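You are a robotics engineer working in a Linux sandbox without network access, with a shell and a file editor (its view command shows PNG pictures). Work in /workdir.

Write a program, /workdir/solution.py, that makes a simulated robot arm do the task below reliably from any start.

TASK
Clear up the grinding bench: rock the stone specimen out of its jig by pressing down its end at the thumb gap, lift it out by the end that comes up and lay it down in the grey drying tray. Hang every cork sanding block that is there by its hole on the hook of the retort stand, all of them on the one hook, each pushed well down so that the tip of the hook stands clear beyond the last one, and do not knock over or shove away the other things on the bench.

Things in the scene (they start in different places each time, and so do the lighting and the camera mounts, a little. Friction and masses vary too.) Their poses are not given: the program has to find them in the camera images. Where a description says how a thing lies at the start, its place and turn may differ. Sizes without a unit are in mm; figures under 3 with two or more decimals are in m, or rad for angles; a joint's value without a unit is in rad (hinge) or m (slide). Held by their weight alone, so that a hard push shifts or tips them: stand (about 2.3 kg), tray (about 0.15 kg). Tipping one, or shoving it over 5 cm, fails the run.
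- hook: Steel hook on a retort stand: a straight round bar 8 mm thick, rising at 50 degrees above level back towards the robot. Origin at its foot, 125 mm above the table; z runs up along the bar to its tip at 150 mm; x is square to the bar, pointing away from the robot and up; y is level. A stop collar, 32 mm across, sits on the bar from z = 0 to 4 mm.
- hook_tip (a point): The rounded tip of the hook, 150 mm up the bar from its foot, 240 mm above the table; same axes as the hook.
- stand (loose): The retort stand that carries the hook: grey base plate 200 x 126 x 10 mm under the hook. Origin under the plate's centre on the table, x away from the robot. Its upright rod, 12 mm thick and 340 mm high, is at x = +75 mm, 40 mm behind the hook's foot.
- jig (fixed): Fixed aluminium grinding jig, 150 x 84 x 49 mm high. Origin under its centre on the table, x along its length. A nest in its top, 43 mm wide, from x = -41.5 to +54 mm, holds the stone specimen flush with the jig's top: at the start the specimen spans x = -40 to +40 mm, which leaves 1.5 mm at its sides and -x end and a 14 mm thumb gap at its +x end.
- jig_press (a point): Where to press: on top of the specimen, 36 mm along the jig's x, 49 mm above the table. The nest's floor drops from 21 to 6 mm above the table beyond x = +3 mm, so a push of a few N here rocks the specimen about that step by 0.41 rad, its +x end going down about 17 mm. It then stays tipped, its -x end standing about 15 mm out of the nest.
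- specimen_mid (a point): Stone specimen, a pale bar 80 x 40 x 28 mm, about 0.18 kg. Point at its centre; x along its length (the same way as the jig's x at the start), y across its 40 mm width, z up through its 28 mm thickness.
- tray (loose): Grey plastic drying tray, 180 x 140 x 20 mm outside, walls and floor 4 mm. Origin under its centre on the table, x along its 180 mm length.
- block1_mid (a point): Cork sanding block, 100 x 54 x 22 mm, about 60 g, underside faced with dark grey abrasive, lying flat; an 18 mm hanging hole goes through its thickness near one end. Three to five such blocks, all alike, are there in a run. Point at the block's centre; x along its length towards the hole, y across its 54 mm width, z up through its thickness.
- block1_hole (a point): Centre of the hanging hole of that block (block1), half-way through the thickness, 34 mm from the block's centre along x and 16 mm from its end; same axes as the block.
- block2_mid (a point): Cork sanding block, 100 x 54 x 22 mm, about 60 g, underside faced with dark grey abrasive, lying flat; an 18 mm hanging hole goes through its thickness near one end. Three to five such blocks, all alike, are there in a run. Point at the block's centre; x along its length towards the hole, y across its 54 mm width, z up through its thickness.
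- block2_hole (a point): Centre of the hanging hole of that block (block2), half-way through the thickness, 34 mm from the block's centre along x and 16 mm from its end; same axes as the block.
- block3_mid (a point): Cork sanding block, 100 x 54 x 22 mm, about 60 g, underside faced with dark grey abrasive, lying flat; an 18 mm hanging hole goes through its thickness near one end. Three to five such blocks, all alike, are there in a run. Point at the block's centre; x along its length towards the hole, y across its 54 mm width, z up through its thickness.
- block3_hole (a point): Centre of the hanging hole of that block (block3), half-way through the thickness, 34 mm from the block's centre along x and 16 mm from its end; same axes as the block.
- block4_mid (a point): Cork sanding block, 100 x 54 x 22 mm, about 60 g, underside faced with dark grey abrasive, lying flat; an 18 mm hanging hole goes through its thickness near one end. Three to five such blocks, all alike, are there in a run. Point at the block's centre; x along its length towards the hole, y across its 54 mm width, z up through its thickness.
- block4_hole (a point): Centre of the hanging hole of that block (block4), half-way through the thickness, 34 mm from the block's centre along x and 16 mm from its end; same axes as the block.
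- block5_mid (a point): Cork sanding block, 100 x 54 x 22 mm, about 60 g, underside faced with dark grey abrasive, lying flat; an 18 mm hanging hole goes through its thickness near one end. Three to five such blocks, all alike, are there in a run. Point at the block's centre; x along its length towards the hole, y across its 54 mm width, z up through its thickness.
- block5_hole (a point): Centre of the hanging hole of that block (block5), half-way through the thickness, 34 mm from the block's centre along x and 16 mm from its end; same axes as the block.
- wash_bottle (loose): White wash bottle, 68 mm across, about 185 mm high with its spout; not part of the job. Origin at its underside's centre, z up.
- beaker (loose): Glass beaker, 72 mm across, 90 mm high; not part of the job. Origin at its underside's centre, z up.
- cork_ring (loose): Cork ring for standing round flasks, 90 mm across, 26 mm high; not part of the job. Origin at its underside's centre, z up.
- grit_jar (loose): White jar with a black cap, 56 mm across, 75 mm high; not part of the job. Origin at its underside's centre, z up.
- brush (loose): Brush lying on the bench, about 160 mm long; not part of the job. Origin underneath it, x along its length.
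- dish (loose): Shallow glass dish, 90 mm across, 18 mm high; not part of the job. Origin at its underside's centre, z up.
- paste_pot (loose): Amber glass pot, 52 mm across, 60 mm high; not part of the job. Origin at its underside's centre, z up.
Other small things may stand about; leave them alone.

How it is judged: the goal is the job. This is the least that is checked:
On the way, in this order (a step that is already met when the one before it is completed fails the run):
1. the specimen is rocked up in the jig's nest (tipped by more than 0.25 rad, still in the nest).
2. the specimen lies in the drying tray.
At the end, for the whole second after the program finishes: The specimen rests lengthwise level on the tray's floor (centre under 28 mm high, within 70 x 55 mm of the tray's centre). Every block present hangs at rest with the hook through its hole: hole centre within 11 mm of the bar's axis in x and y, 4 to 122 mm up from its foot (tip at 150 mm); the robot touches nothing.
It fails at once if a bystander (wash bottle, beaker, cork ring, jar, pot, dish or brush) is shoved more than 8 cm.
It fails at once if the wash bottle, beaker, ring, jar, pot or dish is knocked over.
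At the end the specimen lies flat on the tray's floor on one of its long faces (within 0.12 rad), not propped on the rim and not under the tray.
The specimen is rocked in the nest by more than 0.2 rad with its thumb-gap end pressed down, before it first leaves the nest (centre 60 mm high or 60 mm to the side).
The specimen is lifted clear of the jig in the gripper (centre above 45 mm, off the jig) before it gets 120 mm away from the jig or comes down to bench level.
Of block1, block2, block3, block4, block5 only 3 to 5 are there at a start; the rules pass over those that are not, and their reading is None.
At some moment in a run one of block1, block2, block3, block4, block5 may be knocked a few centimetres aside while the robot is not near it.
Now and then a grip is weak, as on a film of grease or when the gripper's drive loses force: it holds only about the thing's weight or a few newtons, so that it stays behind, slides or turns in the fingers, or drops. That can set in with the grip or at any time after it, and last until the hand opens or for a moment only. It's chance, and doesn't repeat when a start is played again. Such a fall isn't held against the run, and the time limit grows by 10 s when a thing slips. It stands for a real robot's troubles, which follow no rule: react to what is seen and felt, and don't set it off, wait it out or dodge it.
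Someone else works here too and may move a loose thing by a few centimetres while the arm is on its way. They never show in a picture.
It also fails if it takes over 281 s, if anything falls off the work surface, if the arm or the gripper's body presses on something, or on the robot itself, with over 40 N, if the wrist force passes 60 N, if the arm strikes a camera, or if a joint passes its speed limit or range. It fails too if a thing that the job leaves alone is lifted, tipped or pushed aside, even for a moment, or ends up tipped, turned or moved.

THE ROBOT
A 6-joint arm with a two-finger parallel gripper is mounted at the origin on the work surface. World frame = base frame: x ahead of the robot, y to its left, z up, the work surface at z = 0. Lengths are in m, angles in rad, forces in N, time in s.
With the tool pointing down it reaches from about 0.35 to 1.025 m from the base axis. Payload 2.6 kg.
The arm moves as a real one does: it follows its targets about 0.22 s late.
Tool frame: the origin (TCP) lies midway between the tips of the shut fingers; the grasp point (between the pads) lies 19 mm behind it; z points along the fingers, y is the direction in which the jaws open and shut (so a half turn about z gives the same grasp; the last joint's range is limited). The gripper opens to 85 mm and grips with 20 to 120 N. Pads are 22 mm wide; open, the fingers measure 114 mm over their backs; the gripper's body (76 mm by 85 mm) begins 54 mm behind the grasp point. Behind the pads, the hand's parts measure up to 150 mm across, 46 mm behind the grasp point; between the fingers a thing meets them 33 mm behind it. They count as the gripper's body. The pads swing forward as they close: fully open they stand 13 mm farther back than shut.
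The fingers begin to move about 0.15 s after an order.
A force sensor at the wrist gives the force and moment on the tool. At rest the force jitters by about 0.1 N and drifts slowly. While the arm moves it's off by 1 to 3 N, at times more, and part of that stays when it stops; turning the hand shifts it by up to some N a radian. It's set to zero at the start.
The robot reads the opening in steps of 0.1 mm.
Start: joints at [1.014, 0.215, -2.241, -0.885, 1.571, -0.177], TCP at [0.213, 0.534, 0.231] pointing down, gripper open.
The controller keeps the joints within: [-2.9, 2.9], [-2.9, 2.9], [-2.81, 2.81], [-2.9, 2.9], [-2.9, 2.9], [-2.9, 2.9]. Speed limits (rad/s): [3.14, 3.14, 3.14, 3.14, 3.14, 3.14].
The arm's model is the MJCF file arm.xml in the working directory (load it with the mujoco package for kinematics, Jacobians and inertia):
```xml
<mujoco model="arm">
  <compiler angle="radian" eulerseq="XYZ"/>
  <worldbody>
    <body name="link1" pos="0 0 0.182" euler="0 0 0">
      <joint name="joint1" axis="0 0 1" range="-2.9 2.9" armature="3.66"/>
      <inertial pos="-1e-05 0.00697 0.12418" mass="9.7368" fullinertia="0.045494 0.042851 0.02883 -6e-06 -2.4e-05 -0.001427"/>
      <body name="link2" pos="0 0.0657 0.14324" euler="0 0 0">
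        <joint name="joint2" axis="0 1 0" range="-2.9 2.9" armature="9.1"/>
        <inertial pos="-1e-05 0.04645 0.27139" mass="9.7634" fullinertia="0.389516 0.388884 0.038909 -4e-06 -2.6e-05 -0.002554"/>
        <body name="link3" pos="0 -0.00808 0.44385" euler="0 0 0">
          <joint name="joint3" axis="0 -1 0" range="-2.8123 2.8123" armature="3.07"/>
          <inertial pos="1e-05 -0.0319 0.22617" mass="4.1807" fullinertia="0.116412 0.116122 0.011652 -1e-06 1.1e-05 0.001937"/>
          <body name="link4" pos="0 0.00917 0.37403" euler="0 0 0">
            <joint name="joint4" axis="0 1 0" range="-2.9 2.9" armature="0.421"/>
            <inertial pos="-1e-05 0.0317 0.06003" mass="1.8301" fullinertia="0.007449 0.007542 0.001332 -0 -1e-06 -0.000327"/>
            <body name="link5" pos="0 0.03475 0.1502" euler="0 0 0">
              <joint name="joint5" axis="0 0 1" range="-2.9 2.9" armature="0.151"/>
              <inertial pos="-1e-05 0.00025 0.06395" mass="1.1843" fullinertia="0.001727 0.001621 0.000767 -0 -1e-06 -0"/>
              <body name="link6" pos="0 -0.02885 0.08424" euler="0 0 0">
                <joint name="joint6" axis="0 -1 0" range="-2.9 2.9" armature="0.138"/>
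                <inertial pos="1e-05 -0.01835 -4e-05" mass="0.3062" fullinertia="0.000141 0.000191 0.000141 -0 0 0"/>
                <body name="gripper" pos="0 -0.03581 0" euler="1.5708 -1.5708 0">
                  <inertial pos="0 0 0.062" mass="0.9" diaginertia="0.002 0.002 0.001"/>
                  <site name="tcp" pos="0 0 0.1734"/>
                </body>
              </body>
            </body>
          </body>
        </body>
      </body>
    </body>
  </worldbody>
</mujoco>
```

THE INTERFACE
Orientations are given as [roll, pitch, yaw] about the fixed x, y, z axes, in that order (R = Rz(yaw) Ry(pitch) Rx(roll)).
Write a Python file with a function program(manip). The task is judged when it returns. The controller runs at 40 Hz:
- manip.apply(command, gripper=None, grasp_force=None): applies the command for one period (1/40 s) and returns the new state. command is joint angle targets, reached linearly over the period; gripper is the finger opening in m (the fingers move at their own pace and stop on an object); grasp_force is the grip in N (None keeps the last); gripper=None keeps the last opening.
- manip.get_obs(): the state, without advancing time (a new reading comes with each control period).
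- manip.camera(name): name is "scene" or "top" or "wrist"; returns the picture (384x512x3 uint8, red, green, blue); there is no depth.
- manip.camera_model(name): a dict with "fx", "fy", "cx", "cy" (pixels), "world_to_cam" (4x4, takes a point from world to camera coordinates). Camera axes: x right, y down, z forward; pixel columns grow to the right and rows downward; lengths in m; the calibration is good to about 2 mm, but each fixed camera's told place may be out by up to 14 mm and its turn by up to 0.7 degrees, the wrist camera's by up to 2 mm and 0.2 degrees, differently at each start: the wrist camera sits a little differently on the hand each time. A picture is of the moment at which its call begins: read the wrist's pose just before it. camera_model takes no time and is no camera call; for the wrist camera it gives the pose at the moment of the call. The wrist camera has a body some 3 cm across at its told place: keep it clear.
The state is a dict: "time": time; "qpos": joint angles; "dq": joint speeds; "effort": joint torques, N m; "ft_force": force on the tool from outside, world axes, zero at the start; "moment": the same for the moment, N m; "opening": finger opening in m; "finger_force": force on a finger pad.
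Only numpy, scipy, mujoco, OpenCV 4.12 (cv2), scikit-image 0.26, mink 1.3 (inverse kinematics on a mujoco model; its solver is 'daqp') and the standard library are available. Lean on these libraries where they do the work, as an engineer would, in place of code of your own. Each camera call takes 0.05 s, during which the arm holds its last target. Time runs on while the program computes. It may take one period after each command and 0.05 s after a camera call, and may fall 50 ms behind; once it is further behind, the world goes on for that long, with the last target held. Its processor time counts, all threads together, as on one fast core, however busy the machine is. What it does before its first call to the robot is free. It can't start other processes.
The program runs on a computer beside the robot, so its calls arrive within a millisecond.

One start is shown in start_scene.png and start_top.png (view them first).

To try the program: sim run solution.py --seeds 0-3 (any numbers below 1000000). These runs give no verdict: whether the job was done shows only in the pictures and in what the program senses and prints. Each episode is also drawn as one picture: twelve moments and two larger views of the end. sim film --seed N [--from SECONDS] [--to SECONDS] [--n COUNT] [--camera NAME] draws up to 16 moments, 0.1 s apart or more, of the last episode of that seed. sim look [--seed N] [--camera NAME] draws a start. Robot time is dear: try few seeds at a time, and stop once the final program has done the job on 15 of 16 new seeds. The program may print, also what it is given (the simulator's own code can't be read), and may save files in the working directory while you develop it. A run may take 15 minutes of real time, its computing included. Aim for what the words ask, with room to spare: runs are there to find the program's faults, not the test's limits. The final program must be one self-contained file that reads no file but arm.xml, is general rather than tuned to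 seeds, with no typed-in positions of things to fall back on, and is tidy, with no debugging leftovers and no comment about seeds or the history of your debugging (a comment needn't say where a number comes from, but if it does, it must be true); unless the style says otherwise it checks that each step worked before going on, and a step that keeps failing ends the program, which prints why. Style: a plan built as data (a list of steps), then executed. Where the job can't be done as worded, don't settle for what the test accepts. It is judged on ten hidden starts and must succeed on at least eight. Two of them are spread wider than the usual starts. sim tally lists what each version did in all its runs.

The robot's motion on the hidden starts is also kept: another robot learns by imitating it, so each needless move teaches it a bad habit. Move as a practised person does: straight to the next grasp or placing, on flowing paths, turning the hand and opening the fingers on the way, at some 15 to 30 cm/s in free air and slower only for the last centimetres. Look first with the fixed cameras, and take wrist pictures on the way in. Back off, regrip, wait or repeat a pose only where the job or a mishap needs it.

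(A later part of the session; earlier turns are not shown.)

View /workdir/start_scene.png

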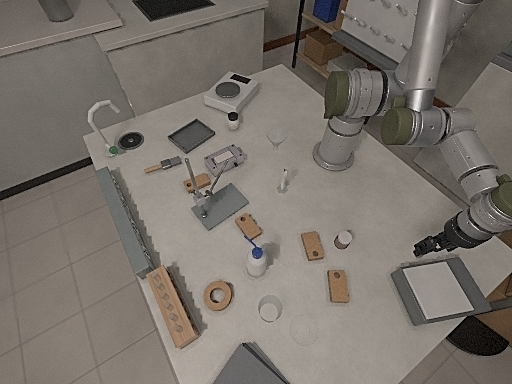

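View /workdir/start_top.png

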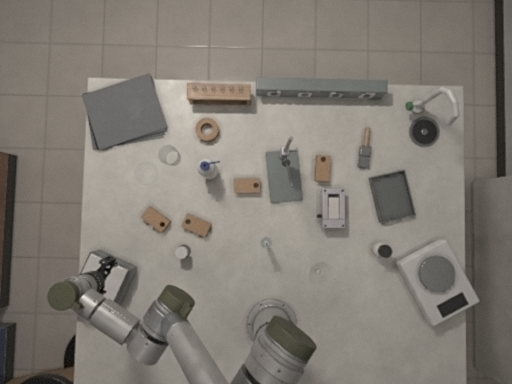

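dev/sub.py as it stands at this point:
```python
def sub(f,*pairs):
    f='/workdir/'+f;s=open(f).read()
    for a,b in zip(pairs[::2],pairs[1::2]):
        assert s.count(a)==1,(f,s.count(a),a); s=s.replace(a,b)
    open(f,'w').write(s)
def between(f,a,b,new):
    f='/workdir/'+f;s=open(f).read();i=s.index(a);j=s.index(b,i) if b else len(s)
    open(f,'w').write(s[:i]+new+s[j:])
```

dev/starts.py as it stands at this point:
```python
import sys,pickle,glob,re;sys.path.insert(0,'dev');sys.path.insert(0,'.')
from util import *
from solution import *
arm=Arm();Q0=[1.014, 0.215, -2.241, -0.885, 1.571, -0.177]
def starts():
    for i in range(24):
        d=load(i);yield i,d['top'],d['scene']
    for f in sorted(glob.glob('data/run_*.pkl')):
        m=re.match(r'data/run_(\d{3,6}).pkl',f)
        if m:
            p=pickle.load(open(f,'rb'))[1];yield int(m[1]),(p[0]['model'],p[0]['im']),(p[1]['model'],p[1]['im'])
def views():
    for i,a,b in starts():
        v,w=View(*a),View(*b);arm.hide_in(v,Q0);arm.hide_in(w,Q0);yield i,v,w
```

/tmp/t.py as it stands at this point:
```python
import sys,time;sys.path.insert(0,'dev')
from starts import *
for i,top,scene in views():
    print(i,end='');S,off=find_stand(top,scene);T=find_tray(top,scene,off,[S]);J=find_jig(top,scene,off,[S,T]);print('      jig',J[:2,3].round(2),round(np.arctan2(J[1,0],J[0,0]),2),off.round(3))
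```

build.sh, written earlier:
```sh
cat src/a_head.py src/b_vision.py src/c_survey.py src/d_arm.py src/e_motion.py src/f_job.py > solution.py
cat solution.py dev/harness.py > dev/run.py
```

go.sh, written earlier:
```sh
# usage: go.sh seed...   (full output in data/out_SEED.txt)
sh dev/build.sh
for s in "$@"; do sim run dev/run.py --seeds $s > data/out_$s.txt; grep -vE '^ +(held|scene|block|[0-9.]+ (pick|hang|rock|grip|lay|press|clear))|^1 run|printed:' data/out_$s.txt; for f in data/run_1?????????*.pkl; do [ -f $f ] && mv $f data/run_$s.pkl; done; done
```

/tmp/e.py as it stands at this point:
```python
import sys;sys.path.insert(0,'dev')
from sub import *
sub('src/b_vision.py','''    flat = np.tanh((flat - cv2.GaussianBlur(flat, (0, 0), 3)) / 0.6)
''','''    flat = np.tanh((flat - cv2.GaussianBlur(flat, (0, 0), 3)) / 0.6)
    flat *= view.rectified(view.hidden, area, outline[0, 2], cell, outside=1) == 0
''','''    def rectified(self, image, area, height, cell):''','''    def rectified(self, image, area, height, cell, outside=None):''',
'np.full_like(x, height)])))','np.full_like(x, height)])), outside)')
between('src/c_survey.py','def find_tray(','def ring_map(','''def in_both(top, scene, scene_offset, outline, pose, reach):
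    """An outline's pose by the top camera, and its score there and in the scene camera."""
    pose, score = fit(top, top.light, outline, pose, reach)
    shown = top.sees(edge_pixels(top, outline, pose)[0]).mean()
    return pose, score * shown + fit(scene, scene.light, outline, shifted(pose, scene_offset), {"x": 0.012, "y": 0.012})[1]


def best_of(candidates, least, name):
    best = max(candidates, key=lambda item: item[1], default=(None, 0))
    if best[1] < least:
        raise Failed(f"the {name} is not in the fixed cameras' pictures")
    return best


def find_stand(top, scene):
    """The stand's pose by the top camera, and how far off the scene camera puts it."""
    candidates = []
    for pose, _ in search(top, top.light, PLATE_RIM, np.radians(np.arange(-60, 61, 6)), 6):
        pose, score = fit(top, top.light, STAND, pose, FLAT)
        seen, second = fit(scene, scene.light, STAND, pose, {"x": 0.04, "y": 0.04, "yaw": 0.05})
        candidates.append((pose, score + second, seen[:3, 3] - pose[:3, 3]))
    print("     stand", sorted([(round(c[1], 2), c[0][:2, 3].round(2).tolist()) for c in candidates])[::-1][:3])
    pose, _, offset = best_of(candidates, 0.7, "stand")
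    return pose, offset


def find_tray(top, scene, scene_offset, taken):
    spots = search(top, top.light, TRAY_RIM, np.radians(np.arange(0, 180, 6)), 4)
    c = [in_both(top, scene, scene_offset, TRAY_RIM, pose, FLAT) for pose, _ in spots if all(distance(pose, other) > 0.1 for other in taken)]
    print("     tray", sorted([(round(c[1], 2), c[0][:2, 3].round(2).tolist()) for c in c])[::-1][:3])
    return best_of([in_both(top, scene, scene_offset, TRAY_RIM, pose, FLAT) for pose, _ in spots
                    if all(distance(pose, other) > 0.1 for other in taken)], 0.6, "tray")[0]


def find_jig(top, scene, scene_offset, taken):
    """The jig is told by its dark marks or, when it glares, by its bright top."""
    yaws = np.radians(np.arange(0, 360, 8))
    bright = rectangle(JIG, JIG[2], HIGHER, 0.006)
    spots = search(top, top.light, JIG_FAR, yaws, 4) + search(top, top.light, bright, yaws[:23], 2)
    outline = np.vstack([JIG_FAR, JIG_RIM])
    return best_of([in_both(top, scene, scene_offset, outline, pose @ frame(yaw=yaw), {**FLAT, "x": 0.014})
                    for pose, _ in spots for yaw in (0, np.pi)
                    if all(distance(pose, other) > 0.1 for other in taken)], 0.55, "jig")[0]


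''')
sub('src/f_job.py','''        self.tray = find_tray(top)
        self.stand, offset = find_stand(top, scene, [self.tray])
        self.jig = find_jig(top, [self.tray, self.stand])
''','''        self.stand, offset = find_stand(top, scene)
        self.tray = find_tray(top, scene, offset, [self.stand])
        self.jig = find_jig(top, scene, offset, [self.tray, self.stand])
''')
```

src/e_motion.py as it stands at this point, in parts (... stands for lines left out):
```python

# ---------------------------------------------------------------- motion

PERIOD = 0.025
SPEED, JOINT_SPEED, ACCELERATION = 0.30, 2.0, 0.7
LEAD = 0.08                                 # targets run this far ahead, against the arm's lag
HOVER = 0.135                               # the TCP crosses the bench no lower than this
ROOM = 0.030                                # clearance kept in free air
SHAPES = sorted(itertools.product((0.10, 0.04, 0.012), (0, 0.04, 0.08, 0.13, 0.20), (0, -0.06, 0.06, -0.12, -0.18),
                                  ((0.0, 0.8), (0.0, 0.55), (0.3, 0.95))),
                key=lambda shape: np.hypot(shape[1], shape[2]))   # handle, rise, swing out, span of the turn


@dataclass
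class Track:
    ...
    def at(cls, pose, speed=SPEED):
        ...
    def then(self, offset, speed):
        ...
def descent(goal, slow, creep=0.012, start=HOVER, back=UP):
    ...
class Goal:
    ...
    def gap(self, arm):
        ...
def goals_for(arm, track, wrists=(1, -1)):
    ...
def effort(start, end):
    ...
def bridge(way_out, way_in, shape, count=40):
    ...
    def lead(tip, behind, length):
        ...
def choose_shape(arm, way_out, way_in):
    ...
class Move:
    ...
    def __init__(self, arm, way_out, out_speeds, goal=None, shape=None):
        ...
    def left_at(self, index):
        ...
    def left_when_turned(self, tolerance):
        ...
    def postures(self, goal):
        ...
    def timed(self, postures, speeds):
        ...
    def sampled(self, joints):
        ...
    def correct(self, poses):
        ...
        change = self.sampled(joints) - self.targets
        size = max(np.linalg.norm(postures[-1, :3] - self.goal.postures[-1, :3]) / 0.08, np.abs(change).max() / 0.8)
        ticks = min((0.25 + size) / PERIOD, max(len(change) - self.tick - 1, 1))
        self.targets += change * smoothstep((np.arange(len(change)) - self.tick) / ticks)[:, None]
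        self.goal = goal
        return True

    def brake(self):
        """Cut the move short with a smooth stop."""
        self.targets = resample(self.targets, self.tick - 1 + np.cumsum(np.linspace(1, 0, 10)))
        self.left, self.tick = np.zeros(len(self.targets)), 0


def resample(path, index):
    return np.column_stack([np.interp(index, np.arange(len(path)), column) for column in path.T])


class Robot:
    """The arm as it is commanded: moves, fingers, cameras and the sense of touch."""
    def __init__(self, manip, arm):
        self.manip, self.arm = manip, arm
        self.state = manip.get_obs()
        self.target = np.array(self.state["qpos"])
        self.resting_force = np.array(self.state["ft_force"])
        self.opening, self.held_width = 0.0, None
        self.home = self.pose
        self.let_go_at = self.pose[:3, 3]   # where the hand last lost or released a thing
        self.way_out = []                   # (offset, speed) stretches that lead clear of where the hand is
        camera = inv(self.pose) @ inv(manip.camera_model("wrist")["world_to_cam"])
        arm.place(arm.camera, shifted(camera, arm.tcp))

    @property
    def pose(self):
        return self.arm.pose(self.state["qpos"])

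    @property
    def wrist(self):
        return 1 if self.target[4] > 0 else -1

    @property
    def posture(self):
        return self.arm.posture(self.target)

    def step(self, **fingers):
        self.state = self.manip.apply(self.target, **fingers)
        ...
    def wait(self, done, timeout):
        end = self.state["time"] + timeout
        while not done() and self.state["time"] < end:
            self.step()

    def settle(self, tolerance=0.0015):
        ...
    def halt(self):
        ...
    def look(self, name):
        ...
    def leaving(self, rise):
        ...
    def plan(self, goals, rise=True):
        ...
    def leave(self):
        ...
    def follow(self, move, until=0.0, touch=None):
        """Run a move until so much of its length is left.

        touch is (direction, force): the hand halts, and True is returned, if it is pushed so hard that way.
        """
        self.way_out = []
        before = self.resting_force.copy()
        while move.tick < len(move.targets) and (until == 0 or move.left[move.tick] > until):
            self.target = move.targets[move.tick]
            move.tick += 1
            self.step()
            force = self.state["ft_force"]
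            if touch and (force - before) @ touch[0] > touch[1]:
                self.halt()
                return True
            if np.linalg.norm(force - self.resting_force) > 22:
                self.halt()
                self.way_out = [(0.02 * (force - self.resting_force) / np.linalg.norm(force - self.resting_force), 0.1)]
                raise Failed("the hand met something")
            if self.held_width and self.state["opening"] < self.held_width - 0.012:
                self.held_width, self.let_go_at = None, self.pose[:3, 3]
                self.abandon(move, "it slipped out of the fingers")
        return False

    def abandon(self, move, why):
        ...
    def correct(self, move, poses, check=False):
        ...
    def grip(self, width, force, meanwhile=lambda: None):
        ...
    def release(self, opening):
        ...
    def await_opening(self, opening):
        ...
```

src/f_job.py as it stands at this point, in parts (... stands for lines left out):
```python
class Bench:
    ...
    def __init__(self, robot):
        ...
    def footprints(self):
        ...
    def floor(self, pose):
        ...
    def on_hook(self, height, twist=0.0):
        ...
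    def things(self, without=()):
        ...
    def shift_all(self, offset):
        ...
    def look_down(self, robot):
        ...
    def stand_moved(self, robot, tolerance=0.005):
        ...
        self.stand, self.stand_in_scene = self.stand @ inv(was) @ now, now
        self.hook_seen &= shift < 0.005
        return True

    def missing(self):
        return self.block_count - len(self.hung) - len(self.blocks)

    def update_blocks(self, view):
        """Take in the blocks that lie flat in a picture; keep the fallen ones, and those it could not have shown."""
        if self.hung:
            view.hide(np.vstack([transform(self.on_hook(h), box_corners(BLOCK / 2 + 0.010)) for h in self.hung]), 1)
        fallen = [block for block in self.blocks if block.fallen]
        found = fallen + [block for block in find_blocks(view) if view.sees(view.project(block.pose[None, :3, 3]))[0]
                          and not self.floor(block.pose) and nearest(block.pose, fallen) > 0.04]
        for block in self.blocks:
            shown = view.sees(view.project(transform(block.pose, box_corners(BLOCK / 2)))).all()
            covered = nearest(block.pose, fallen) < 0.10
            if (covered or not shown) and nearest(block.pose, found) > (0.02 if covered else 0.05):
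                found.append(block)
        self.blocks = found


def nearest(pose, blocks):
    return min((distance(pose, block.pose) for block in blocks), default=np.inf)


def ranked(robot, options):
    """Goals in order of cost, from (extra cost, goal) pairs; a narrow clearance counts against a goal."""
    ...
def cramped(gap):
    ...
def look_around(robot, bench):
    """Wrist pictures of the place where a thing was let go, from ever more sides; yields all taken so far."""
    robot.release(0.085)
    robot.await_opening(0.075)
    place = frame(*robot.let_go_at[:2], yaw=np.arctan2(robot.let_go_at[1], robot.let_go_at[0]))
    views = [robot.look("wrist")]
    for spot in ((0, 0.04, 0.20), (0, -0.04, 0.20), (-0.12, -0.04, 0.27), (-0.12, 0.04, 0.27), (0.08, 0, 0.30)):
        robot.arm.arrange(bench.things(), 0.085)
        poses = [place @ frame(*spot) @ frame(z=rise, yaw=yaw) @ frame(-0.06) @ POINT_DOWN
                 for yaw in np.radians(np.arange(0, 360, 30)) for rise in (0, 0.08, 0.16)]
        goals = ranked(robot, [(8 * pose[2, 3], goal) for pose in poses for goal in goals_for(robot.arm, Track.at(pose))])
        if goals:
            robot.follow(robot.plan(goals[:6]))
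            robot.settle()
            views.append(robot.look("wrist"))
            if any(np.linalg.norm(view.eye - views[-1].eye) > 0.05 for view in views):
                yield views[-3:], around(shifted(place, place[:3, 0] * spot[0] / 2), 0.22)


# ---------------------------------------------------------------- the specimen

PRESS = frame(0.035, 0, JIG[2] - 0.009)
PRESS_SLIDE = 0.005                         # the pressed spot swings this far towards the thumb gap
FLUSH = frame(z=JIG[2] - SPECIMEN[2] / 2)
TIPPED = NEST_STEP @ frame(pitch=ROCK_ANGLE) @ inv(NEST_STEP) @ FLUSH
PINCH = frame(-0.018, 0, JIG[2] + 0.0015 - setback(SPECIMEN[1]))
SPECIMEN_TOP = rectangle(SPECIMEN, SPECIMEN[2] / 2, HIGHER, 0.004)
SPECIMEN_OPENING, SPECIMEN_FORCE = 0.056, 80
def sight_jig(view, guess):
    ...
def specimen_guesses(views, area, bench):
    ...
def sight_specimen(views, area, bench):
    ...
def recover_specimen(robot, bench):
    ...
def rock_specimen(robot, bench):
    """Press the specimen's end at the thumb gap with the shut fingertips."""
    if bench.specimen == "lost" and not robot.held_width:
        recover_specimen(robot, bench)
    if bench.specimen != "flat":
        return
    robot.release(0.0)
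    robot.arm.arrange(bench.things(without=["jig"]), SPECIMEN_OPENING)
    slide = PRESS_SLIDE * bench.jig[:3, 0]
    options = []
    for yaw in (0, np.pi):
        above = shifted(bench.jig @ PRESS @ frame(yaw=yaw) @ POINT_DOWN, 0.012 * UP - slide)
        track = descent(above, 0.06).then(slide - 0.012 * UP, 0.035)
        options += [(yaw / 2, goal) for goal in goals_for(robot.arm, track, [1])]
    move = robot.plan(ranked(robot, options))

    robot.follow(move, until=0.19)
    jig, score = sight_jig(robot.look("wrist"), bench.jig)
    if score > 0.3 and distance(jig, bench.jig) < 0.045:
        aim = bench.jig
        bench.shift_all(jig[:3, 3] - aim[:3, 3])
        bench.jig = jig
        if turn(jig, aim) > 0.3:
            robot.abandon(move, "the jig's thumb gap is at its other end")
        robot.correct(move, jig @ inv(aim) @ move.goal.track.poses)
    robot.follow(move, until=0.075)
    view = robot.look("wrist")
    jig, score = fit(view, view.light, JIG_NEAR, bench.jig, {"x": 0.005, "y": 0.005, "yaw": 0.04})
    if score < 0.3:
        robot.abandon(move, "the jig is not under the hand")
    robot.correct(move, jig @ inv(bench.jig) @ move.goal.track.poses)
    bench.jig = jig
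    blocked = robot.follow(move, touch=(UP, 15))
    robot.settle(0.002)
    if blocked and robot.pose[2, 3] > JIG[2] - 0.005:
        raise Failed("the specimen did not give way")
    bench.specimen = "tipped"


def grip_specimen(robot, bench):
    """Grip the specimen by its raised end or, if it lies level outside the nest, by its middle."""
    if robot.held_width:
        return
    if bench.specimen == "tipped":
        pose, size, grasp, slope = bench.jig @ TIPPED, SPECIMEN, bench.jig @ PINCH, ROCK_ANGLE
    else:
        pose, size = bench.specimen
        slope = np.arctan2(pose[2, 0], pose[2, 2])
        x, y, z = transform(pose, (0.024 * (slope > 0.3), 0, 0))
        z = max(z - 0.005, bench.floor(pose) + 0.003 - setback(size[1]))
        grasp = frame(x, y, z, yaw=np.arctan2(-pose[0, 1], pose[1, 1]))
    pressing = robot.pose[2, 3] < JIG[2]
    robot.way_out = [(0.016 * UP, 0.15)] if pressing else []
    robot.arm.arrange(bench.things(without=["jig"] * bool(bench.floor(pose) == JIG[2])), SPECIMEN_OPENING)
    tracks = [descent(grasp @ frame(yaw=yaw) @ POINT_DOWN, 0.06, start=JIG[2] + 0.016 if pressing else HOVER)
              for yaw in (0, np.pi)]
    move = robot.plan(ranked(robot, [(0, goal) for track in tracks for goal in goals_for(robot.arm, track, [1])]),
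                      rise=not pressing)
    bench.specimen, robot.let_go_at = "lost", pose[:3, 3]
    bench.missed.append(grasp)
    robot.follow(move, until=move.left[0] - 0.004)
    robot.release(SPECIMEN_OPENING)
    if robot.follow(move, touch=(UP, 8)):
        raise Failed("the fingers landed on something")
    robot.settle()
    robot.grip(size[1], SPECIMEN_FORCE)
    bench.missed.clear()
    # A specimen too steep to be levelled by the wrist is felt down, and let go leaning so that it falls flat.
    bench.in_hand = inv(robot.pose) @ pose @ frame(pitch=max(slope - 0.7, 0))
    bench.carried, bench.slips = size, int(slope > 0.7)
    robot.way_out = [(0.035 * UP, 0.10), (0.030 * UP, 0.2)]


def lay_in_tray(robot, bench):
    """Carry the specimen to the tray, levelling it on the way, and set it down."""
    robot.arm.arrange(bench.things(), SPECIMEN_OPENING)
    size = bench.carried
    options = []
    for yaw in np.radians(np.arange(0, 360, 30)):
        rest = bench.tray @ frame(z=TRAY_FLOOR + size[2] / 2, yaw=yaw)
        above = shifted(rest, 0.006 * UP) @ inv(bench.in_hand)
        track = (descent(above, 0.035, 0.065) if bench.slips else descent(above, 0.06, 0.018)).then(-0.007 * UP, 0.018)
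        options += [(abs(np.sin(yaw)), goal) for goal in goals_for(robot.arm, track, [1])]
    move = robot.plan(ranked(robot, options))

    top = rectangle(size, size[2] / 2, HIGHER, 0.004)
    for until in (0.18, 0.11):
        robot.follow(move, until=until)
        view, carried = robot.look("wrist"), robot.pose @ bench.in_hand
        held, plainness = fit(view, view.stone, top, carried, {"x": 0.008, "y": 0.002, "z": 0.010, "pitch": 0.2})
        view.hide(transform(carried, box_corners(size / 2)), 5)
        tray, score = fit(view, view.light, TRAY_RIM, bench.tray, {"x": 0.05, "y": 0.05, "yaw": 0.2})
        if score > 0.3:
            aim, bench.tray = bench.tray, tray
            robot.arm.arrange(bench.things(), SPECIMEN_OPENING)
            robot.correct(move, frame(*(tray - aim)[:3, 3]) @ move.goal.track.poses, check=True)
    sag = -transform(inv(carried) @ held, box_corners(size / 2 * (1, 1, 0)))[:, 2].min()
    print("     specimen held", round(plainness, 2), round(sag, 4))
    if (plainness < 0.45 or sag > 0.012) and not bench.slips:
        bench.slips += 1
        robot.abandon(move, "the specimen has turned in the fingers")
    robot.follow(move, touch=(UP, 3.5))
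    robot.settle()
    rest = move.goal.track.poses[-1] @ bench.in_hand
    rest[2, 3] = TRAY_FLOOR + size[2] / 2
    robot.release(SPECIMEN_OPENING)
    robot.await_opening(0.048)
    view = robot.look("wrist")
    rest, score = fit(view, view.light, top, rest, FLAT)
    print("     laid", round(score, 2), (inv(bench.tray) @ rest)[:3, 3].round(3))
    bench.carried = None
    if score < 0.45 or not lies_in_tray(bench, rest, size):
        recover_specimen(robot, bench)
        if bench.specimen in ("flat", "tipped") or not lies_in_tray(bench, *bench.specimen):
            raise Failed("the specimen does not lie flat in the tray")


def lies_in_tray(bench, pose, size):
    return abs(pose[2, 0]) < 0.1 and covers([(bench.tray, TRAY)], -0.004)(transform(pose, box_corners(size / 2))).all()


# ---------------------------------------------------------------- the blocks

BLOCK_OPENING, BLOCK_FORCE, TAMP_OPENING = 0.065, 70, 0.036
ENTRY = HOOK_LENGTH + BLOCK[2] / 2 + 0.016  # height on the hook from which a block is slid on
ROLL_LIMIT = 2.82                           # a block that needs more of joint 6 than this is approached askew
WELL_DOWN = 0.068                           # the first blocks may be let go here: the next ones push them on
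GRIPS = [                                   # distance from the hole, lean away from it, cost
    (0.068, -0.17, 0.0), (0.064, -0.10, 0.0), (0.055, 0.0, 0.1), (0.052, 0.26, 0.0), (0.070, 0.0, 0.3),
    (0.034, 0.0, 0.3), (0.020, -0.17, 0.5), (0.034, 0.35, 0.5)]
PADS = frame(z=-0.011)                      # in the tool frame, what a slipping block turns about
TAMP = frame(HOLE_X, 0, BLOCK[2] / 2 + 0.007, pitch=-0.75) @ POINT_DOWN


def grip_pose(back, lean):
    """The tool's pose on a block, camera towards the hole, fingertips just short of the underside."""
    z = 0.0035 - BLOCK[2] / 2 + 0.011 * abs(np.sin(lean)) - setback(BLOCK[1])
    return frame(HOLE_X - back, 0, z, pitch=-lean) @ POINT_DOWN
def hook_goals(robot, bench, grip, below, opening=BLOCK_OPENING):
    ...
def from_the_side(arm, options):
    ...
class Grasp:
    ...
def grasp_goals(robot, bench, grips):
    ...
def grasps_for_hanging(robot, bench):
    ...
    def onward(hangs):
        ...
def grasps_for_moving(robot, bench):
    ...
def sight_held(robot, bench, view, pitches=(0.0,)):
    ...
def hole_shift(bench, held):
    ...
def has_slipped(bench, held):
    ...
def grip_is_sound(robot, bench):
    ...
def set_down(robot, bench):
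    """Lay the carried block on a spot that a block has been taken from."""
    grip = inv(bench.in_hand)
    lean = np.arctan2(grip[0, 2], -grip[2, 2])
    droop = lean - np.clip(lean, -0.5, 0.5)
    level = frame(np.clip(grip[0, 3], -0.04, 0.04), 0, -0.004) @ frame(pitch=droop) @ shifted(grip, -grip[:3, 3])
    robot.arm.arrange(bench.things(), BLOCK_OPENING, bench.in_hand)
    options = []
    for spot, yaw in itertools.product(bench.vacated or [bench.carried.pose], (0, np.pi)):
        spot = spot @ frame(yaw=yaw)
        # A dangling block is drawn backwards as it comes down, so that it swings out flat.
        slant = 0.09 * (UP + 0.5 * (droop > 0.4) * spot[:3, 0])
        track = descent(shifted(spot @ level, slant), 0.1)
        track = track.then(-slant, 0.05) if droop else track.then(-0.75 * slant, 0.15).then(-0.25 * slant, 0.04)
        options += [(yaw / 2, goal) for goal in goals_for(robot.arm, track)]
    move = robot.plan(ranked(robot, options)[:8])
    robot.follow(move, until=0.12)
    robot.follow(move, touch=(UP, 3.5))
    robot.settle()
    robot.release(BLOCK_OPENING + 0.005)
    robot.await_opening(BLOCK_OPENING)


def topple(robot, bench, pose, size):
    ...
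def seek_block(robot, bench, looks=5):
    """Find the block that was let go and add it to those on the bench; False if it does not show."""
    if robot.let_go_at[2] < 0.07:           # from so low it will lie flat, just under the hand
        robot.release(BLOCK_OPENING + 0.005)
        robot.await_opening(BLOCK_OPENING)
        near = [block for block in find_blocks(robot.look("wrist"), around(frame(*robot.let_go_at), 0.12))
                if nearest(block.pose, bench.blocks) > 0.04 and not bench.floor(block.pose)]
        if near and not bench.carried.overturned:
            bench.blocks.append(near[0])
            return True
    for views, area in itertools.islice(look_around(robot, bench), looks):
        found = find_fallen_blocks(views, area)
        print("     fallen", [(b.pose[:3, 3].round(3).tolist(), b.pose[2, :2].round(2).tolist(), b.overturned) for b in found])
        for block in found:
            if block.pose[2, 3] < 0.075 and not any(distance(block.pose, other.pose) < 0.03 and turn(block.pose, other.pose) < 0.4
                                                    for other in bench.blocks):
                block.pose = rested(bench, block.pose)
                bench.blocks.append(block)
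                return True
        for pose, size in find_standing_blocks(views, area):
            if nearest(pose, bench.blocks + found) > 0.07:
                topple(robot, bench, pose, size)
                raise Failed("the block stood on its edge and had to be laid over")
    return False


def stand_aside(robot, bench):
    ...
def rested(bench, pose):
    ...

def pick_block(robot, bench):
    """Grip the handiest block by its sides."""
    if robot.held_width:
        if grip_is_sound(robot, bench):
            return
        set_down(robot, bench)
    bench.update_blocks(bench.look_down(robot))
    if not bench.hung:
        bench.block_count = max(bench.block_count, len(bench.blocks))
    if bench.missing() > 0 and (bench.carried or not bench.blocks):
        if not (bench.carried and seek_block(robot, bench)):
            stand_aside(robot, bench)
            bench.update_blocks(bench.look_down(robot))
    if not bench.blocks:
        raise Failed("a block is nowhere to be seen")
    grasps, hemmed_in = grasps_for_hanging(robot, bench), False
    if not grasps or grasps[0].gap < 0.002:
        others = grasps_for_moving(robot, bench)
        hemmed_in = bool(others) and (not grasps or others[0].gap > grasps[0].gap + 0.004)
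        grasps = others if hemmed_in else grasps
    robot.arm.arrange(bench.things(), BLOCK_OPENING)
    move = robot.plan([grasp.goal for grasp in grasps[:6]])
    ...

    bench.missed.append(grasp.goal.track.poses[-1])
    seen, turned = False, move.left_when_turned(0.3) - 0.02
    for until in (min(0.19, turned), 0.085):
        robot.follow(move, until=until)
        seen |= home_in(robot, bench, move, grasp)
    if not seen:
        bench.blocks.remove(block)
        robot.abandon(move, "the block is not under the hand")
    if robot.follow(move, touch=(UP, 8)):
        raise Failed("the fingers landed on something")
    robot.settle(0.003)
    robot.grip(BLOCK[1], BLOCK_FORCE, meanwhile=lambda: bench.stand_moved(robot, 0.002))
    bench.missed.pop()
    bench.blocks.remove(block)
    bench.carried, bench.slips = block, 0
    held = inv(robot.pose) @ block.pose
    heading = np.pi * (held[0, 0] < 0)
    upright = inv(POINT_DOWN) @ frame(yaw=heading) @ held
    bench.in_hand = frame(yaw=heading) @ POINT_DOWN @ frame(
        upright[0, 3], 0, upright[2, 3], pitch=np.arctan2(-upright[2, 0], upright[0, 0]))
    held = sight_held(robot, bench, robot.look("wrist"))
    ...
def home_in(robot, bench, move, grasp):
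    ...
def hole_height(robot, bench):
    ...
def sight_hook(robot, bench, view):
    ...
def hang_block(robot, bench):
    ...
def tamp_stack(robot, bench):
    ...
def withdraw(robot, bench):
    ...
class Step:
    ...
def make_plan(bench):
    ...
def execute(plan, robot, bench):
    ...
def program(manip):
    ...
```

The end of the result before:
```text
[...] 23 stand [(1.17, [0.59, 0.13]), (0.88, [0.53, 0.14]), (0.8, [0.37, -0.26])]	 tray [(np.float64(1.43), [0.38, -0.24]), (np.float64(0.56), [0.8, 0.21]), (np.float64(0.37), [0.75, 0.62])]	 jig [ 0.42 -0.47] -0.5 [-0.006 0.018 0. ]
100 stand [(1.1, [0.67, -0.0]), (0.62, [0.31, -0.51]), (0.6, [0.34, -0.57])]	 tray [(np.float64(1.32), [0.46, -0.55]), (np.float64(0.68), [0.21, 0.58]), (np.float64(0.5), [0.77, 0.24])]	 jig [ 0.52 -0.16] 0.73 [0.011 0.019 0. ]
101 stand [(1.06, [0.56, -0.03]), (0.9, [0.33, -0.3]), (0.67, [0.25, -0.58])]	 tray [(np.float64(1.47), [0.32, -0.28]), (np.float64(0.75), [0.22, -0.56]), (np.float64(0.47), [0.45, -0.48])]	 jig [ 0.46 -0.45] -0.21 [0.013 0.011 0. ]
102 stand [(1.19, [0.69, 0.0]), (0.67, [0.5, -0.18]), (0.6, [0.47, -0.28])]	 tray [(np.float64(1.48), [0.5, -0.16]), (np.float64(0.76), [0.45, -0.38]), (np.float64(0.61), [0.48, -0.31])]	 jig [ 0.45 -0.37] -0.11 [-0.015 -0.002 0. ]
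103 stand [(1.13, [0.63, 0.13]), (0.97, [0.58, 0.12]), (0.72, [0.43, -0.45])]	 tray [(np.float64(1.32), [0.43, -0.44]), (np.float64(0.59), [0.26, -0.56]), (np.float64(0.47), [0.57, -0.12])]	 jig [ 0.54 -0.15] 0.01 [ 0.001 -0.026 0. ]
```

```bash
cd /workdir && export OMP_NUM_THREADS=1 OPENBLAS_NUM_THREADS=1 && cat > /tmp/e.py <<'E'
import sys;sys.path.insert(0,'dev')
from sub import *
between('src/c_survey.py','def in_both(','def ring_map(','''def locate(name, outline, guesses, top, scene, scene_offset=None, taken=()):
    """The guess at a thing's pose that both fixed cameras bear out best, and how far off the scene camera puts it."""
    reach = 0.045 if scene_offset is None else 0.014
    found = [(0.55, None, None)]
    for guess in guesses:
        if all(distance(guess, other) > 0.1 for other in taken):
            pose, above = fit(top, top.light, outline, guess, {**FLAT, "x": 0.014})
            start = pose if scene_offset is None else shifted(pose, scene_offset)
            seen, aside = fit(scene, scene.light, outline, start, {"x": reach, "y": reach, "yaw": 0.03})
            shown = top.sees(edge_pixels(top, outline, pose)[0]).mean()
            found.append((above * shown + aside, pose, seen[:3, 3] - pose[:3, 3]))
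    found.sort(key=lambda item: -item[0])
    print("    ", name, round(found[0][0], 2), found[0][1][:2, 3].round(2), found[0][2][:2].round(3), [round(float(f[0]), 2) for f in found[1:] if f[1] is not None and distance(f[1], found[0][1]) > .1][:1])
    _, pose, offset = max(found, key=lambda item: item[0])
    if pose is None:
        raise Failed(f"the {name} is not in the fixed cameras' pictures")
    return pose, offset


def level_guesses(top, outline, degrees, count):
    return [pose for pose, _ in search(top, top.light, outline, np.radians(degrees), count)]


def find_tray(top, scene):
    return locate("tray", TRAY_RIM, level_guesses(top, TRAY_RIM, range(0, 180, 6), 4), top, scene)


def find_stand(top, scene, scene_offset, taken):
    guesses = level_guesses(top, PLATE_RIM, range(-60, 61, 6), 6)
    return locate("stand", STAND, guesses, top, scene, scene_offset, taken)


def find_jig(top, scene, scene_offset, taken):
    """The jig is told by its dark marks or, when it glares, by its bright top."""
    guesses = (level_guesses(top, JIG_FAR, range(0, 360, 8), 4)
               + level_guesses(top, rectangle(JIG, JIG[2], HIGHER, 0.006), range(0, 180, 8), 2))
    ends = [pose @ frame(yaw=yaw) for pose in guesses for yaw in (0, np.pi)]
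    return locate("jig", np.vstack([JIG_FAR, JIG_RIM]), ends, top, scene, scene_offset, taken)[0]


''')
sub('src/f_job.py','''        self.stand, offset = find_stand(top, scene)
        self.tray = find_tray(top, scene, offset, [self.stand])
''','''        self.tray, offset = find_tray(top, scene)
        self.stand, offset = find_stand(top, scene, offset, [self.tray])
''')
E
python /tmp/e.py; sh dev/build.sh; cat > /tmp/t.py <<'E'
import sys,time;sys.path.insert(0,'dev')
from starts import *
for i,top,scene in views():
    print(i,end='');T,off=find_tray(top,scene);S,off=find_stand(top,scene,off,[T]);J=find_jig(top,scene,off,[S,T]);print(round(np.arctan2(J[1,0],J[0,0]),2))
E
python /tmp/t.py | paste - - - - | sed 's/  */ /g'
```

```text
0 tray 1.35 [ 0.49 -0.17] [-0.017 0.006] [0.8]	 stand 0.93 [0.62 0. ] [-0.018 0.002] [0.43]	 jig 0.88 [ 0.57 -0.39] [-0.018 -0.005] [0.39]	0.11
1 tray 1.53 [ 0.53 -0.09] [ 0.019 -0.005] [0.58]	 stand 1.22 [0.65 0.13] [ 0.018 -0.011] [0.78]	 jig 0.86 [ 0.54 -0.33] [ 0.02 -0.013] [0.42]	0.37
2 tray 1.38 [ 0.52 -0.23] [-0.016 0.032] [0.86]	 stand 1.08 [ 0.58 -0.05] [-0.016 0.023] [0.5]	 jig 0.83 [ 0.48 -0.48] [-0.012 0.035] [0.51]	-0.25
3 tray 1.32 [ 0.38 -0.19] [0.014 0.026] [0.85]	 stand 1.08 [ 0.61 -0.14] [0.003 0.02 ] [0.67]	 jig 0.89 [ 0.5 -0.42] [0.002 0.014] [0.42]	-0.1
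4 tray 1.47 [ 0.47 -0.16] [ 0.006 -0.002] [0.66]	 stand 1.2 [ 0.66 -0.01] [0.009 0. ] [0.55]	 jig 0.99 [ 0.51 -0.37] [ 0.008 -0.012] [0.39]	-0.42
5 tray 1.42 [ 0.57 -0.42] [ 0.015 -0.004] [1.0]	 stand 1.24 [0.59 0.11] [ 0.006 -0.002] [0.74]	 jig 1.09 [ 0.38 -0.23] [ 0.006 -0.013] [0.48]	-0.82
6 tray 1.36 [ 0.62 -0.35] [0.015 0.017] [0.79]	 stand 1.09 [0.66 0.09] [0.016 0.009] [0.65]	 jig 0.91 [ 0.35 -0.31] [0.014 0.01 ] [0.45]	-0.28
7 tray 1.47 [ 0.36 -0.21] [-0.009 0.019] [0.6]	 stand 1.22 [0.64 0.04] [-0.008 0.011] [0.92]	 jig 0.88 [ 0.57 -0.37] [-0.016 0.01 ] [0.43]	0.38
8 tray 1.3 [ 0.49 -0.5 ] [0.012 0.007] [0.83]	 stand 1.17 [ 0.64 -0.02] [0.014 0.006] [0.64]	 jig 1.03 [ 0.57 -0.19] [0.011 0.002] [0.53]	-0.17
9 tray 1.4 [ 0.59 -0.41] [-0.012 0.02 ] [0.92]	 stand 1.1 [0.7 0.01] [-0.018 0.008] [0.4]	 jig 1.08 [ 0.5 -0.19] [-0.019 0.005] [0.35]	0.5
10 tray 1.35 [ 0.48 -0.1 ] [0.007 0.015] [0.77]	 stand 1.06 [0.59 0.08] [0.003 0.011] [0.57]	 jig 0.87 [ 0.54 -0.29] [0.003 0.008] [0.34]	0.28
11 tray 1.4 [ 0.47 -0.29] [0.014 0.001] [0.72]	 stand 1.22 [ 0.63 -0.01] [ 0.015 -0.003] [0.49]	 jig 0.89 [ 0.39 -0.44] [ 0.013 -0.007] [0.39]	-0.51
12 tray 1.37 [ 0.43 -0.13] [ 0.008 -0.007] [0.8]	 stand 1.12 [0.64 0.12] [ 0.006 -0.005] [0.52]	 jig 0.74 [ 0.58 -0.33] [ 0.005 -0.01 ] [0.45]	-0.07
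13 tray 1.49 [ 0.49 -0.1 ] [-0.016 0.002] [0.82]	 stand 0.99 [0.62 0.17] [-0.017 -0.005] [0.48]	 jig 0.98 [ 0.61 -0.34] [-0.022 -0.008] [0.44]	-0.29
14 tray 1.45 [ 0.47 -0.48] [0.009 0.021] [0.48]	 stand 1.2 [0.63 0.08] [0.007 0.004] [0.59]	 jig 0.94 [ 0.44 -0.22] [0.002 0.008] [0.43]	-0.28
15 tray 1.52 [ 0.44 -0.37] [-0.002 0.017] [0.6]	 stand 1.19 [0.6 0.06] [-0.002 -0.001] [0.59]	 jig 0.99 [ 0.53 -0.19] [-0.009 0.006] [0.39]	0.26
16 tray 1.5 [ 0.4 -0.18] [0.022 0.041] [0.75]	 stand 1.16 [0.6 0. ] [0.017 0.033] [0.62]	 jig 0.93 [ 0.46 -0.37] [0.015 0.042] [0.34]	0.37
17 tray 1.47 [ 0.47 -0.23] [ 0.031 -0. ] [0.87]	 stand 1.16 [0.53 0.05] [ 0.028 -0.004] [0.7]	 jig 0.88 [ 0.49 -0.39] [ 0.03 -0.012] [0.4]	-0.27
18 tray 1.41 [ 0.42 -0.43] [0.002 0.016] [0.97]	 stand 1.22 [0.65 0.02] [0. 0.004] [0.8]	 jig 0.9 [ 0.5 -0.23] [-0.001 0.004] [0.48]	0.39
19 tray 1.43 [ 0.43 -0.45] [-0.017 -0.004] [0.7]	 stand 1.19 [0.68 0.12] [-0.013 -0.004] [0.58]	 jig 0.95 [ 0.46 -0.19] [-0.02 -0.009] [0.47]	-0.36
20 tray 1.41 [ 0.41 -0.33] [0.001 0.015] [0.85]	 stand 1.23 [ 0.67 -0.06] [0.003 0.003] [0.62]	 jig 1.1 [ 0.41 -0.15] [-0. 0.006] [0.43]	-0.02
21 tray 1.5 [ 0.42 -0.21] [-0.007 -0.007] [0.84]	 stand 1.17 [0.69 0.05] [-0.01 -0.015] [0.56]	 jig 0.96 [ 0.48 -0.44] [-0.014 -0.016] [0.45]	-0.37
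22 tray 1.45 [ 0.52 -0.46] [-0.003 0.029] [0.79]	 stand 1.06 [ 0.56 -0.12] [-0.007 0.02 ] [0.67]	 jig 0.92 [ 0.39 -0.28] [-0.01 0.016] [0.49]	-0.12
23 tray 1.43 [ 0.38 -0.24] [0.003 0.023] [0.64]	 stand 1.17 [0.59 0.13] [-0.006 0.018] [0.45]	 jig 0.9 [ 0.42 -0.47] [-0.005 0.019] [0.45]	-0.5
100 tray 1.28 [ 0.46 -0.55] [0.003 0.016] [0.75]	 stand 1.1 [ 0.68 -0. ] [0.01 0.018] [0.53]	 jig 1.02 [ 0.52 -0.16] [0.003 0.013] [0.38]	0.74
101 tray 1.47 [ 0.32 -0.28] [0.013 0.008] [0.77]	 stand 1.06 [ 0.56 -0.03] [0.012 0.01 ] [0.66]	 jig 1.0 [ 0.46 -0.45] [0.011 0.003] [0.56]	-0.21
102 tray 1.48 [ 0.5 -0.16] [-0.014 0.005] [0.78]	 stand 1.2 [0.69 0. ] [-0.016 -0.001] [0.6]	 jig 0.89 [ 0.45 -0.37] [-0.016 0.005] [0.43]	-0.11
103 tray 1.32 [ 0.43 -0.44] [ 0.001 -0.027] [0.81]	 stand 1.13 [0.63 0.13] [ 0. -0.026] [0.56]	 jig 1.0 [ 0.54 -0.15] [-0.004 -0.032] [0.43]	0.01
```

```bash
cd /workdir && export OMP_NUM_THREADS=1 OPENBLAS_NUM_THREADS=1 && cat > /tmp/e.py <<'E'
import sys;sys.path.insert(0,'dev')
from sub import *
sub('src/c_survey.py','reach = 0.045 if scene_offset is None else 0.014','reach = 0.055 if scene_offset is None else 0.018')
between('src/c_survey.py','    found.sort(key=lambda item: -item[0])\n','    _, pose, offset = max(found','')
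between('src/e_motion.py','    def brake(self):','def resample(','''    def slow_to(self, speed):
        """Run the rest of the move no faster than this."""
        ticks, rate, last = [max(self.tick - 1, 0)], 1.0, len(self.targets) - 1
        pace = np.maximum(-np.gradient(self.left) / PERIOD, speed)
        while ticks[-1] < last:
            rate = max(rate - 0.15, speed / pace[int(ticks[-1])])
            ticks.append(min(ticks[-1] + rate, last))
        self.targets, self.left, self.tick = resample(self.targets, ticks), resample(self.left[:, None], ticks)[:, 0], 1

    def brake(self):
        """Cut the move short with a smooth stop."""
        self.targets = resample(self.targets, self.tick - 1 + np.cumsum(np.linspace(1, 0, 10)))
        self.left, self.tick = np.zeros(len(self.targets)), 0


''')
between('src/e_motion.py','''        self.way_out = []
        before =''','            if self.held_width and','''        self.way_out = []
        before, felt = self.resting_force.copy(), 0
        while move.tick < len(move.targets) and (until == 0 or move.left[move.tick] > until):
            self.target = move.targets[move.tick]
            move.tick += 1
            self.step()
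            force = self.state["ft_force"]
            if touch:
                push = (force - before) @ touch[0]
                felt = felt + 1 if push > touch[1] else 0
                if felt > 1 or push > touch[1] + 4:     # a single small reading may be the arm's own motion
                    self.halt()
                    return True
            if np.linalg.norm(force) > BUMP and force @ (self.arm.pose(self.target) - self.pose)[:3, 3] < 0 < move.tick - 10:
                self.halt()
                self.way_out = [(0.02 * force / np.linalg.norm(force), 0.1)]
                raise Failed("the hand met something")
''')
sub('src/e_motion.py','''            if np.linalg.norm(force) > BUMP and force @ (self.arm.pose(self.target) - self.pose)[:3, 3] < 0 < move.tick - 10:
''','''            if np.linalg.norm(force) > BUMP and force @ (self.arm.pose(self.target) - self.pose)[:3, 3] < -0.001 * BUMP:
''','''        while not done() and self.state["time"] < end:
            self.step()
''','''        while not done() and self.state["time"] < end:
            self.halt() if np.linalg.norm(self.state["ft_force"]) > BUMP else self.step()
''','''ROOM = 0.030 ''','''BUMP = 22                                   # a force at the wrist, in N, beyond which the arm gives way
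ROOM = 0.030 ''')
sub('src/e_motion.py','''            self.halt() if np.linalg.norm(self.state["ft_force"]) > BUMP else self.step()
''','''            if np.linalg.norm(self.state["ft_force"]) > BUMP:
                self.target = np.array(self.state["qpos"])
            self.step()
''')
between('src/f_job.py','    def update_blocks(','def nearest(','''    def update_blocks(self, view):
        """Take in the blocks that lie flat in a picture; of those it does not show, keep as many as are left to hang."""
        if self.hung:
            view.hide(np.vstack([transform(self.on_hook(h), box_corners(BLOCK / 2 + 0.010)) for h in self.hung]), 1)
        fallen = [block for block in self.blocks if block.fallen]
        found = fallen + [block for block in find_blocks(view) if view.sees(view.project(block.pose[None, :3, 3]))[0]
                          and not self.floor(block.pose) and nearest(block.pose, fallen) > 0.04]
        unseen = [block for block in self.blocks if nearest(block.pose, found) > 0.02]
        unseen.sort(key=lambda block: -nearest(block.pose, [other for other in found if nearest(other.pose, self.blocks) > 0.02]))
        self.blocks = found
        self.blocks += unseen[:max(self.missing(), 0)]


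''')
between('src/f_job.py','''    robot.follow(move, until=0.19)
    jig, score = sight_jig''','    robot.follow(move, until=0.075)','''    for until in (0.19, 0.14):
        robot.follow(move, until=until)
        jig, score = sight_jig(robot.look("wrist"), bench.jig)
        if score > 0.3 and distance(jig, bench.jig) < 0.045:
            break
    else:
        robot.abandon(move, "the jig is not where the fixed cameras put it")
    aim = bench.jig
    bench.shift_all(jig[:3, 3] - aim[:3, 3])
    bench.jig = jig
    if turn(jig, aim) > 0.3:
        robot.abandon(move, "the jig's thumb gap is at its other end")
    robot.correct(move, jig @ inv(aim) @ move.goal.track.poses)
''')
sub('src/f_job.py','''    print("     laid"''','''    print("     laid"''',
'''(descent(above, 0.035, 0.065) if bench.slips else descent(above, 0.06, 0.018)).then''','''descent(above, 0.06, 0.018).then''')
between('src/f_job.py','    for until in (0.18, 0.11):','    robot.settle()\n    rest','''    for until in (0.18, 0.10):
        robot.follow(move, until=until)
        view, carried = robot.look("wrist"), robot.pose @ bench.in_hand
        level, *drooping = [specimen_shows(view, top, robot.pose @ PADS @ frame(pitch=pitch) @ inv(PADS) @ bench.in_hand)
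                            for pitch in (0, -0.3, 0.3)]
        view.hide(transform(carried, box_corners(size / 2)), 5)
        tray, score = fit(view, view.light, TRAY_RIM, bench.tray, {"x": 0.05, "y": 0.05, "yaw": 0.2})
        if score > 0.3:
            aim, bench.tray = bench.tray, tray
            robot.arm.arrange(bench.things(), SPECIMEN_OPENING)
            robot.correct(move, frame(*(tray - aim)[:3, 3]) @ move.goal.track.poses, check=True)
    print("     specimen held", round(level, 2), np.round(drooping, 2))
    if level < max(0.33, *drooping):        # it may have turned in the fingers, and reach the floor early
        move.slow_to(0.035)
    robot.follow(move, until=0.075)
    robot.follow(move, touch=(UP, 3.5))
''')
sub('src/f_job.py','def lay_in_tray(','''def specimen_shows(view, outline, pose):
    return max(fit(view, image, outline, pose, {"x": 0.003, "y": 0.001, "z": 0.003})[1] for image in (view.light, view.stone))


def lay_in_tray(''','    bench.carried, bench.slips = size, int(slope > 0.7)\n','    bench.carried = size\n',
'is felt down, and let go leaning so that it falls flat.','is let go leaning, so that it falls flat.',
'PADS = frame(z=-0.011)                      # in the tool frame, what a slipping block turns about\n','',
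'PRESS = frame(0.035','PADS = frame(z=-0.011)                      # in the tool frame, what a slipping thing turns about\nPRESS = frame(0.035')
between('src/f_job.py','    if robot.let_go_at[2] < 0.07:','    for views, area in itertools.islice','')
between('src/f_job.py','    bench.update_blocks(bench.look_down(robot))\n    if not bench.hung:','    grasps, hemmed_in','''    if bench.carried and robot.let_go_at[2] < 0.07:     # let go so low, it lies where it was taken from or put
        bench.blocks.append(bench.carried)
        robot.release(BLOCK_OPENING + 0.005)
    bench.carried = None
    if bench.missing() > 0 and not seek_block(robot, bench):
        stand_aside(robot, bench)
    bench.update_blocks(bench.look_down(robot))
    if not bench.hung:
        bench.block_count = max(bench.block_count, len(bench.blocks))
    if not bench.blocks:
        raise Failed("a block is nowhere to be seen")
''')
sub('src/f_job.py','''        bench.blocks.remove(block)
        robot.abandon(move, "the block is not''','''        bench.blocks.remove(block)
        robot.let_go_at = block.pose[:3, 3]
        robot.abandon(move, "the block is not''',
'''    robot.follow(move, until=0.12)
    robot.follow(move, touch=(UP, 3.5))
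    robot.settle()
''','''    robot.follow(move, until=0.10 if droop else 0.03)
    robot.follow(move, touch=(UP, 3.5))
    robot.settle()
    bench.carried.pose = move.goal.track.poses[-1] @ inv(level)
    bench.carried.fallen = bench.carried.overturned
''')
E
python /tmp/e.py; sh dev/go.sh 102 103 104 105
```

```text
seed 102: ran (51.48 s, 1.95 s of it while the program computed)
  peaks (forces smoothed over 0.04 s; joint_speed as a share of its limit): {'wrist_N': 14.65, 'joint_speed': 0.64}; upsets: ['tray was moved 26 mm at 3.6 s', 'block3 knocked at 10.8 s']
         specimen held 0.46 [0.38 0.32]
         laid 0.64 [-0.006 -0.002  0.018]
         gap 0.0148 False 1
         hook [ 0.0033 -0.0056  0.    ] 0.48 0.57
         hung 0.0688 0.015 False 1 [-0.2   0.95 -2.39 -2.3   1.64 -0.12]
         gap 0.04 False 1
         hung 0.0643 0.037 False 1 [-0.2   0.97 -2.38 -2.3   1.64 -0.12]
         gap 0.026 False 1
         hung 0.0674 0.059 False 1 [-0.2   0.96 -2.39 -2.3   1.64 -0.13]
         gap 0.04 False 1
         hung 0.0828 0.081 False 1 [-0.2   0.93 -2.42 -2.3   1.64 -0.14]
         gap 0.0155 False 1
         hung 0.1046 0.103 False 1 [-0.18  1.09 -2.43 -2.64  1.65  0.14]
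    Done: the specimen is in the tray and 5 blocks are on the hook.
seed 102 drawn, picture: /workdir/pics/film_48_102.png
seed 103: ran (57.31 s, 2.13 s of it while the program computed)
  peaks (forces smoothed over 0.04 s; joint_speed as a share of its limit): {'wrist_N': 21.36, 'joint_speed': 0.64}; upsets: ['tray was moved 18 mm at 8.1 s', 'block4 knocked at 23.4 s']
         specimen held 0.5 [0.36 0.29]
         laid 0.75 [ 0.006 -0.001  0.018]
         gap 0.0269 False 1
         hook [ 0.0059  0.0057 -0.    ] 0.61 0.65
         hung 0.0361 0.015 False -1 [-0.13  0.64 -1.64  1.51 -1.85  2.77]
         gap 0.0166 False 1
         hung 0.0643 0.037 False 1 [-0.03  1.07 -2.46 -2.54  1.7   0.15]
         gap 0.0126 False 1
         hung 0.0671 0.059 False 1 [-0.03  1.06 -2.46 -2.55  1.7   0.15]
         gap 0.0084 True 1
    40.5 s, pick block 4: it slipped out of the fingers
         gap 0.0071 True 1
    47.8 s, pick block 4: the block first had to be moved into the open
         gap 0.0119 False 1
         hung 0.0828 0.081 False 1 [-0.03  1.04 -2.5  -2.56  1.7   0.15]
    Done: the specimen is in the tray and 4 blocks are on the hook.
seed 103 drawn, picture: /workdir/pics/film_49_103.png
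seed 104: ran (43.54 s, 2.07 s of it while the program computed)
  peaks (forces smoothed over 0.04 s; joint_speed as a share of its limit): {'wrist_N': 10.09, 'joint_speed': 0.64}; upsets: ['block2 knocked at 29.1 s']
         specimen held 0.44 [0.32 0.3 ]
         laid 0.72 [-0.005 -0.002  0.018]
         gap 0.04 False 1
         hook [ 0.0041 -0.0007  0.    ] 0.65 0.67
         hung 0.0686 0.015 False 1 [ 0.06  1.04 -2.43 -2.49  1.43  0.02]
         gap 0.04 False 1
         hung 0.0644 0.037 False 1 [ 0.06  0.98 -2.44 -2.37  1.43  0.03]
         gap 0.0371 True 1
    34.0 s, pick block 3: the block first had to be moved into the open
         gap 0.04 False 1
         hung 0.0672 0.059 False 1 [ 0.06  0.98 -2.45 -2.38  1.43  0.03]
    Done: the specimen is in the tray and 3 blocks are on the hook.
seed 104 drawn, picture: /workdir/pics/film_50_104.png
seed 105: ran (43.03 s, 1.23 s of it while the program computed)
  peaks (forces smoothed over 0.04 s; joint_speed as a share of its limit): {'wrist_N': 16.53, 'joint_speed': 0.65}; upsets: ['tray was moved 29 mm at 6.3 s', 'block3 knocked at 29.1 s']
         specimen held 0.49 [0.31 0.38]
         laid 0.69 [-0.005 -0.     0.018]
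         gap 0.0168 False 1
         hook [-0.0009  0.0073  0.    ] 0.53 0.63
         hung 0.0684 0.015 False -1 [-0.4   0.65 -1.58  1.83 -1.84  2.81]
         gap 0.02 False 1
         hung 0.0384 0.037 False -1 [-0.22  0.58 -1.71  1.51 -1.62 -2.68]
         gap 0.0146 False 1
         hung 0.0672 0.059 False -1 [-0.37  0.72 -1.44  1.99 -1.79  2.81]
    Done: the specimen is in the tray and 3 blocks are on the hook.
seed 105 drawn, picture: /workdir/pics/film_51_105.png
```

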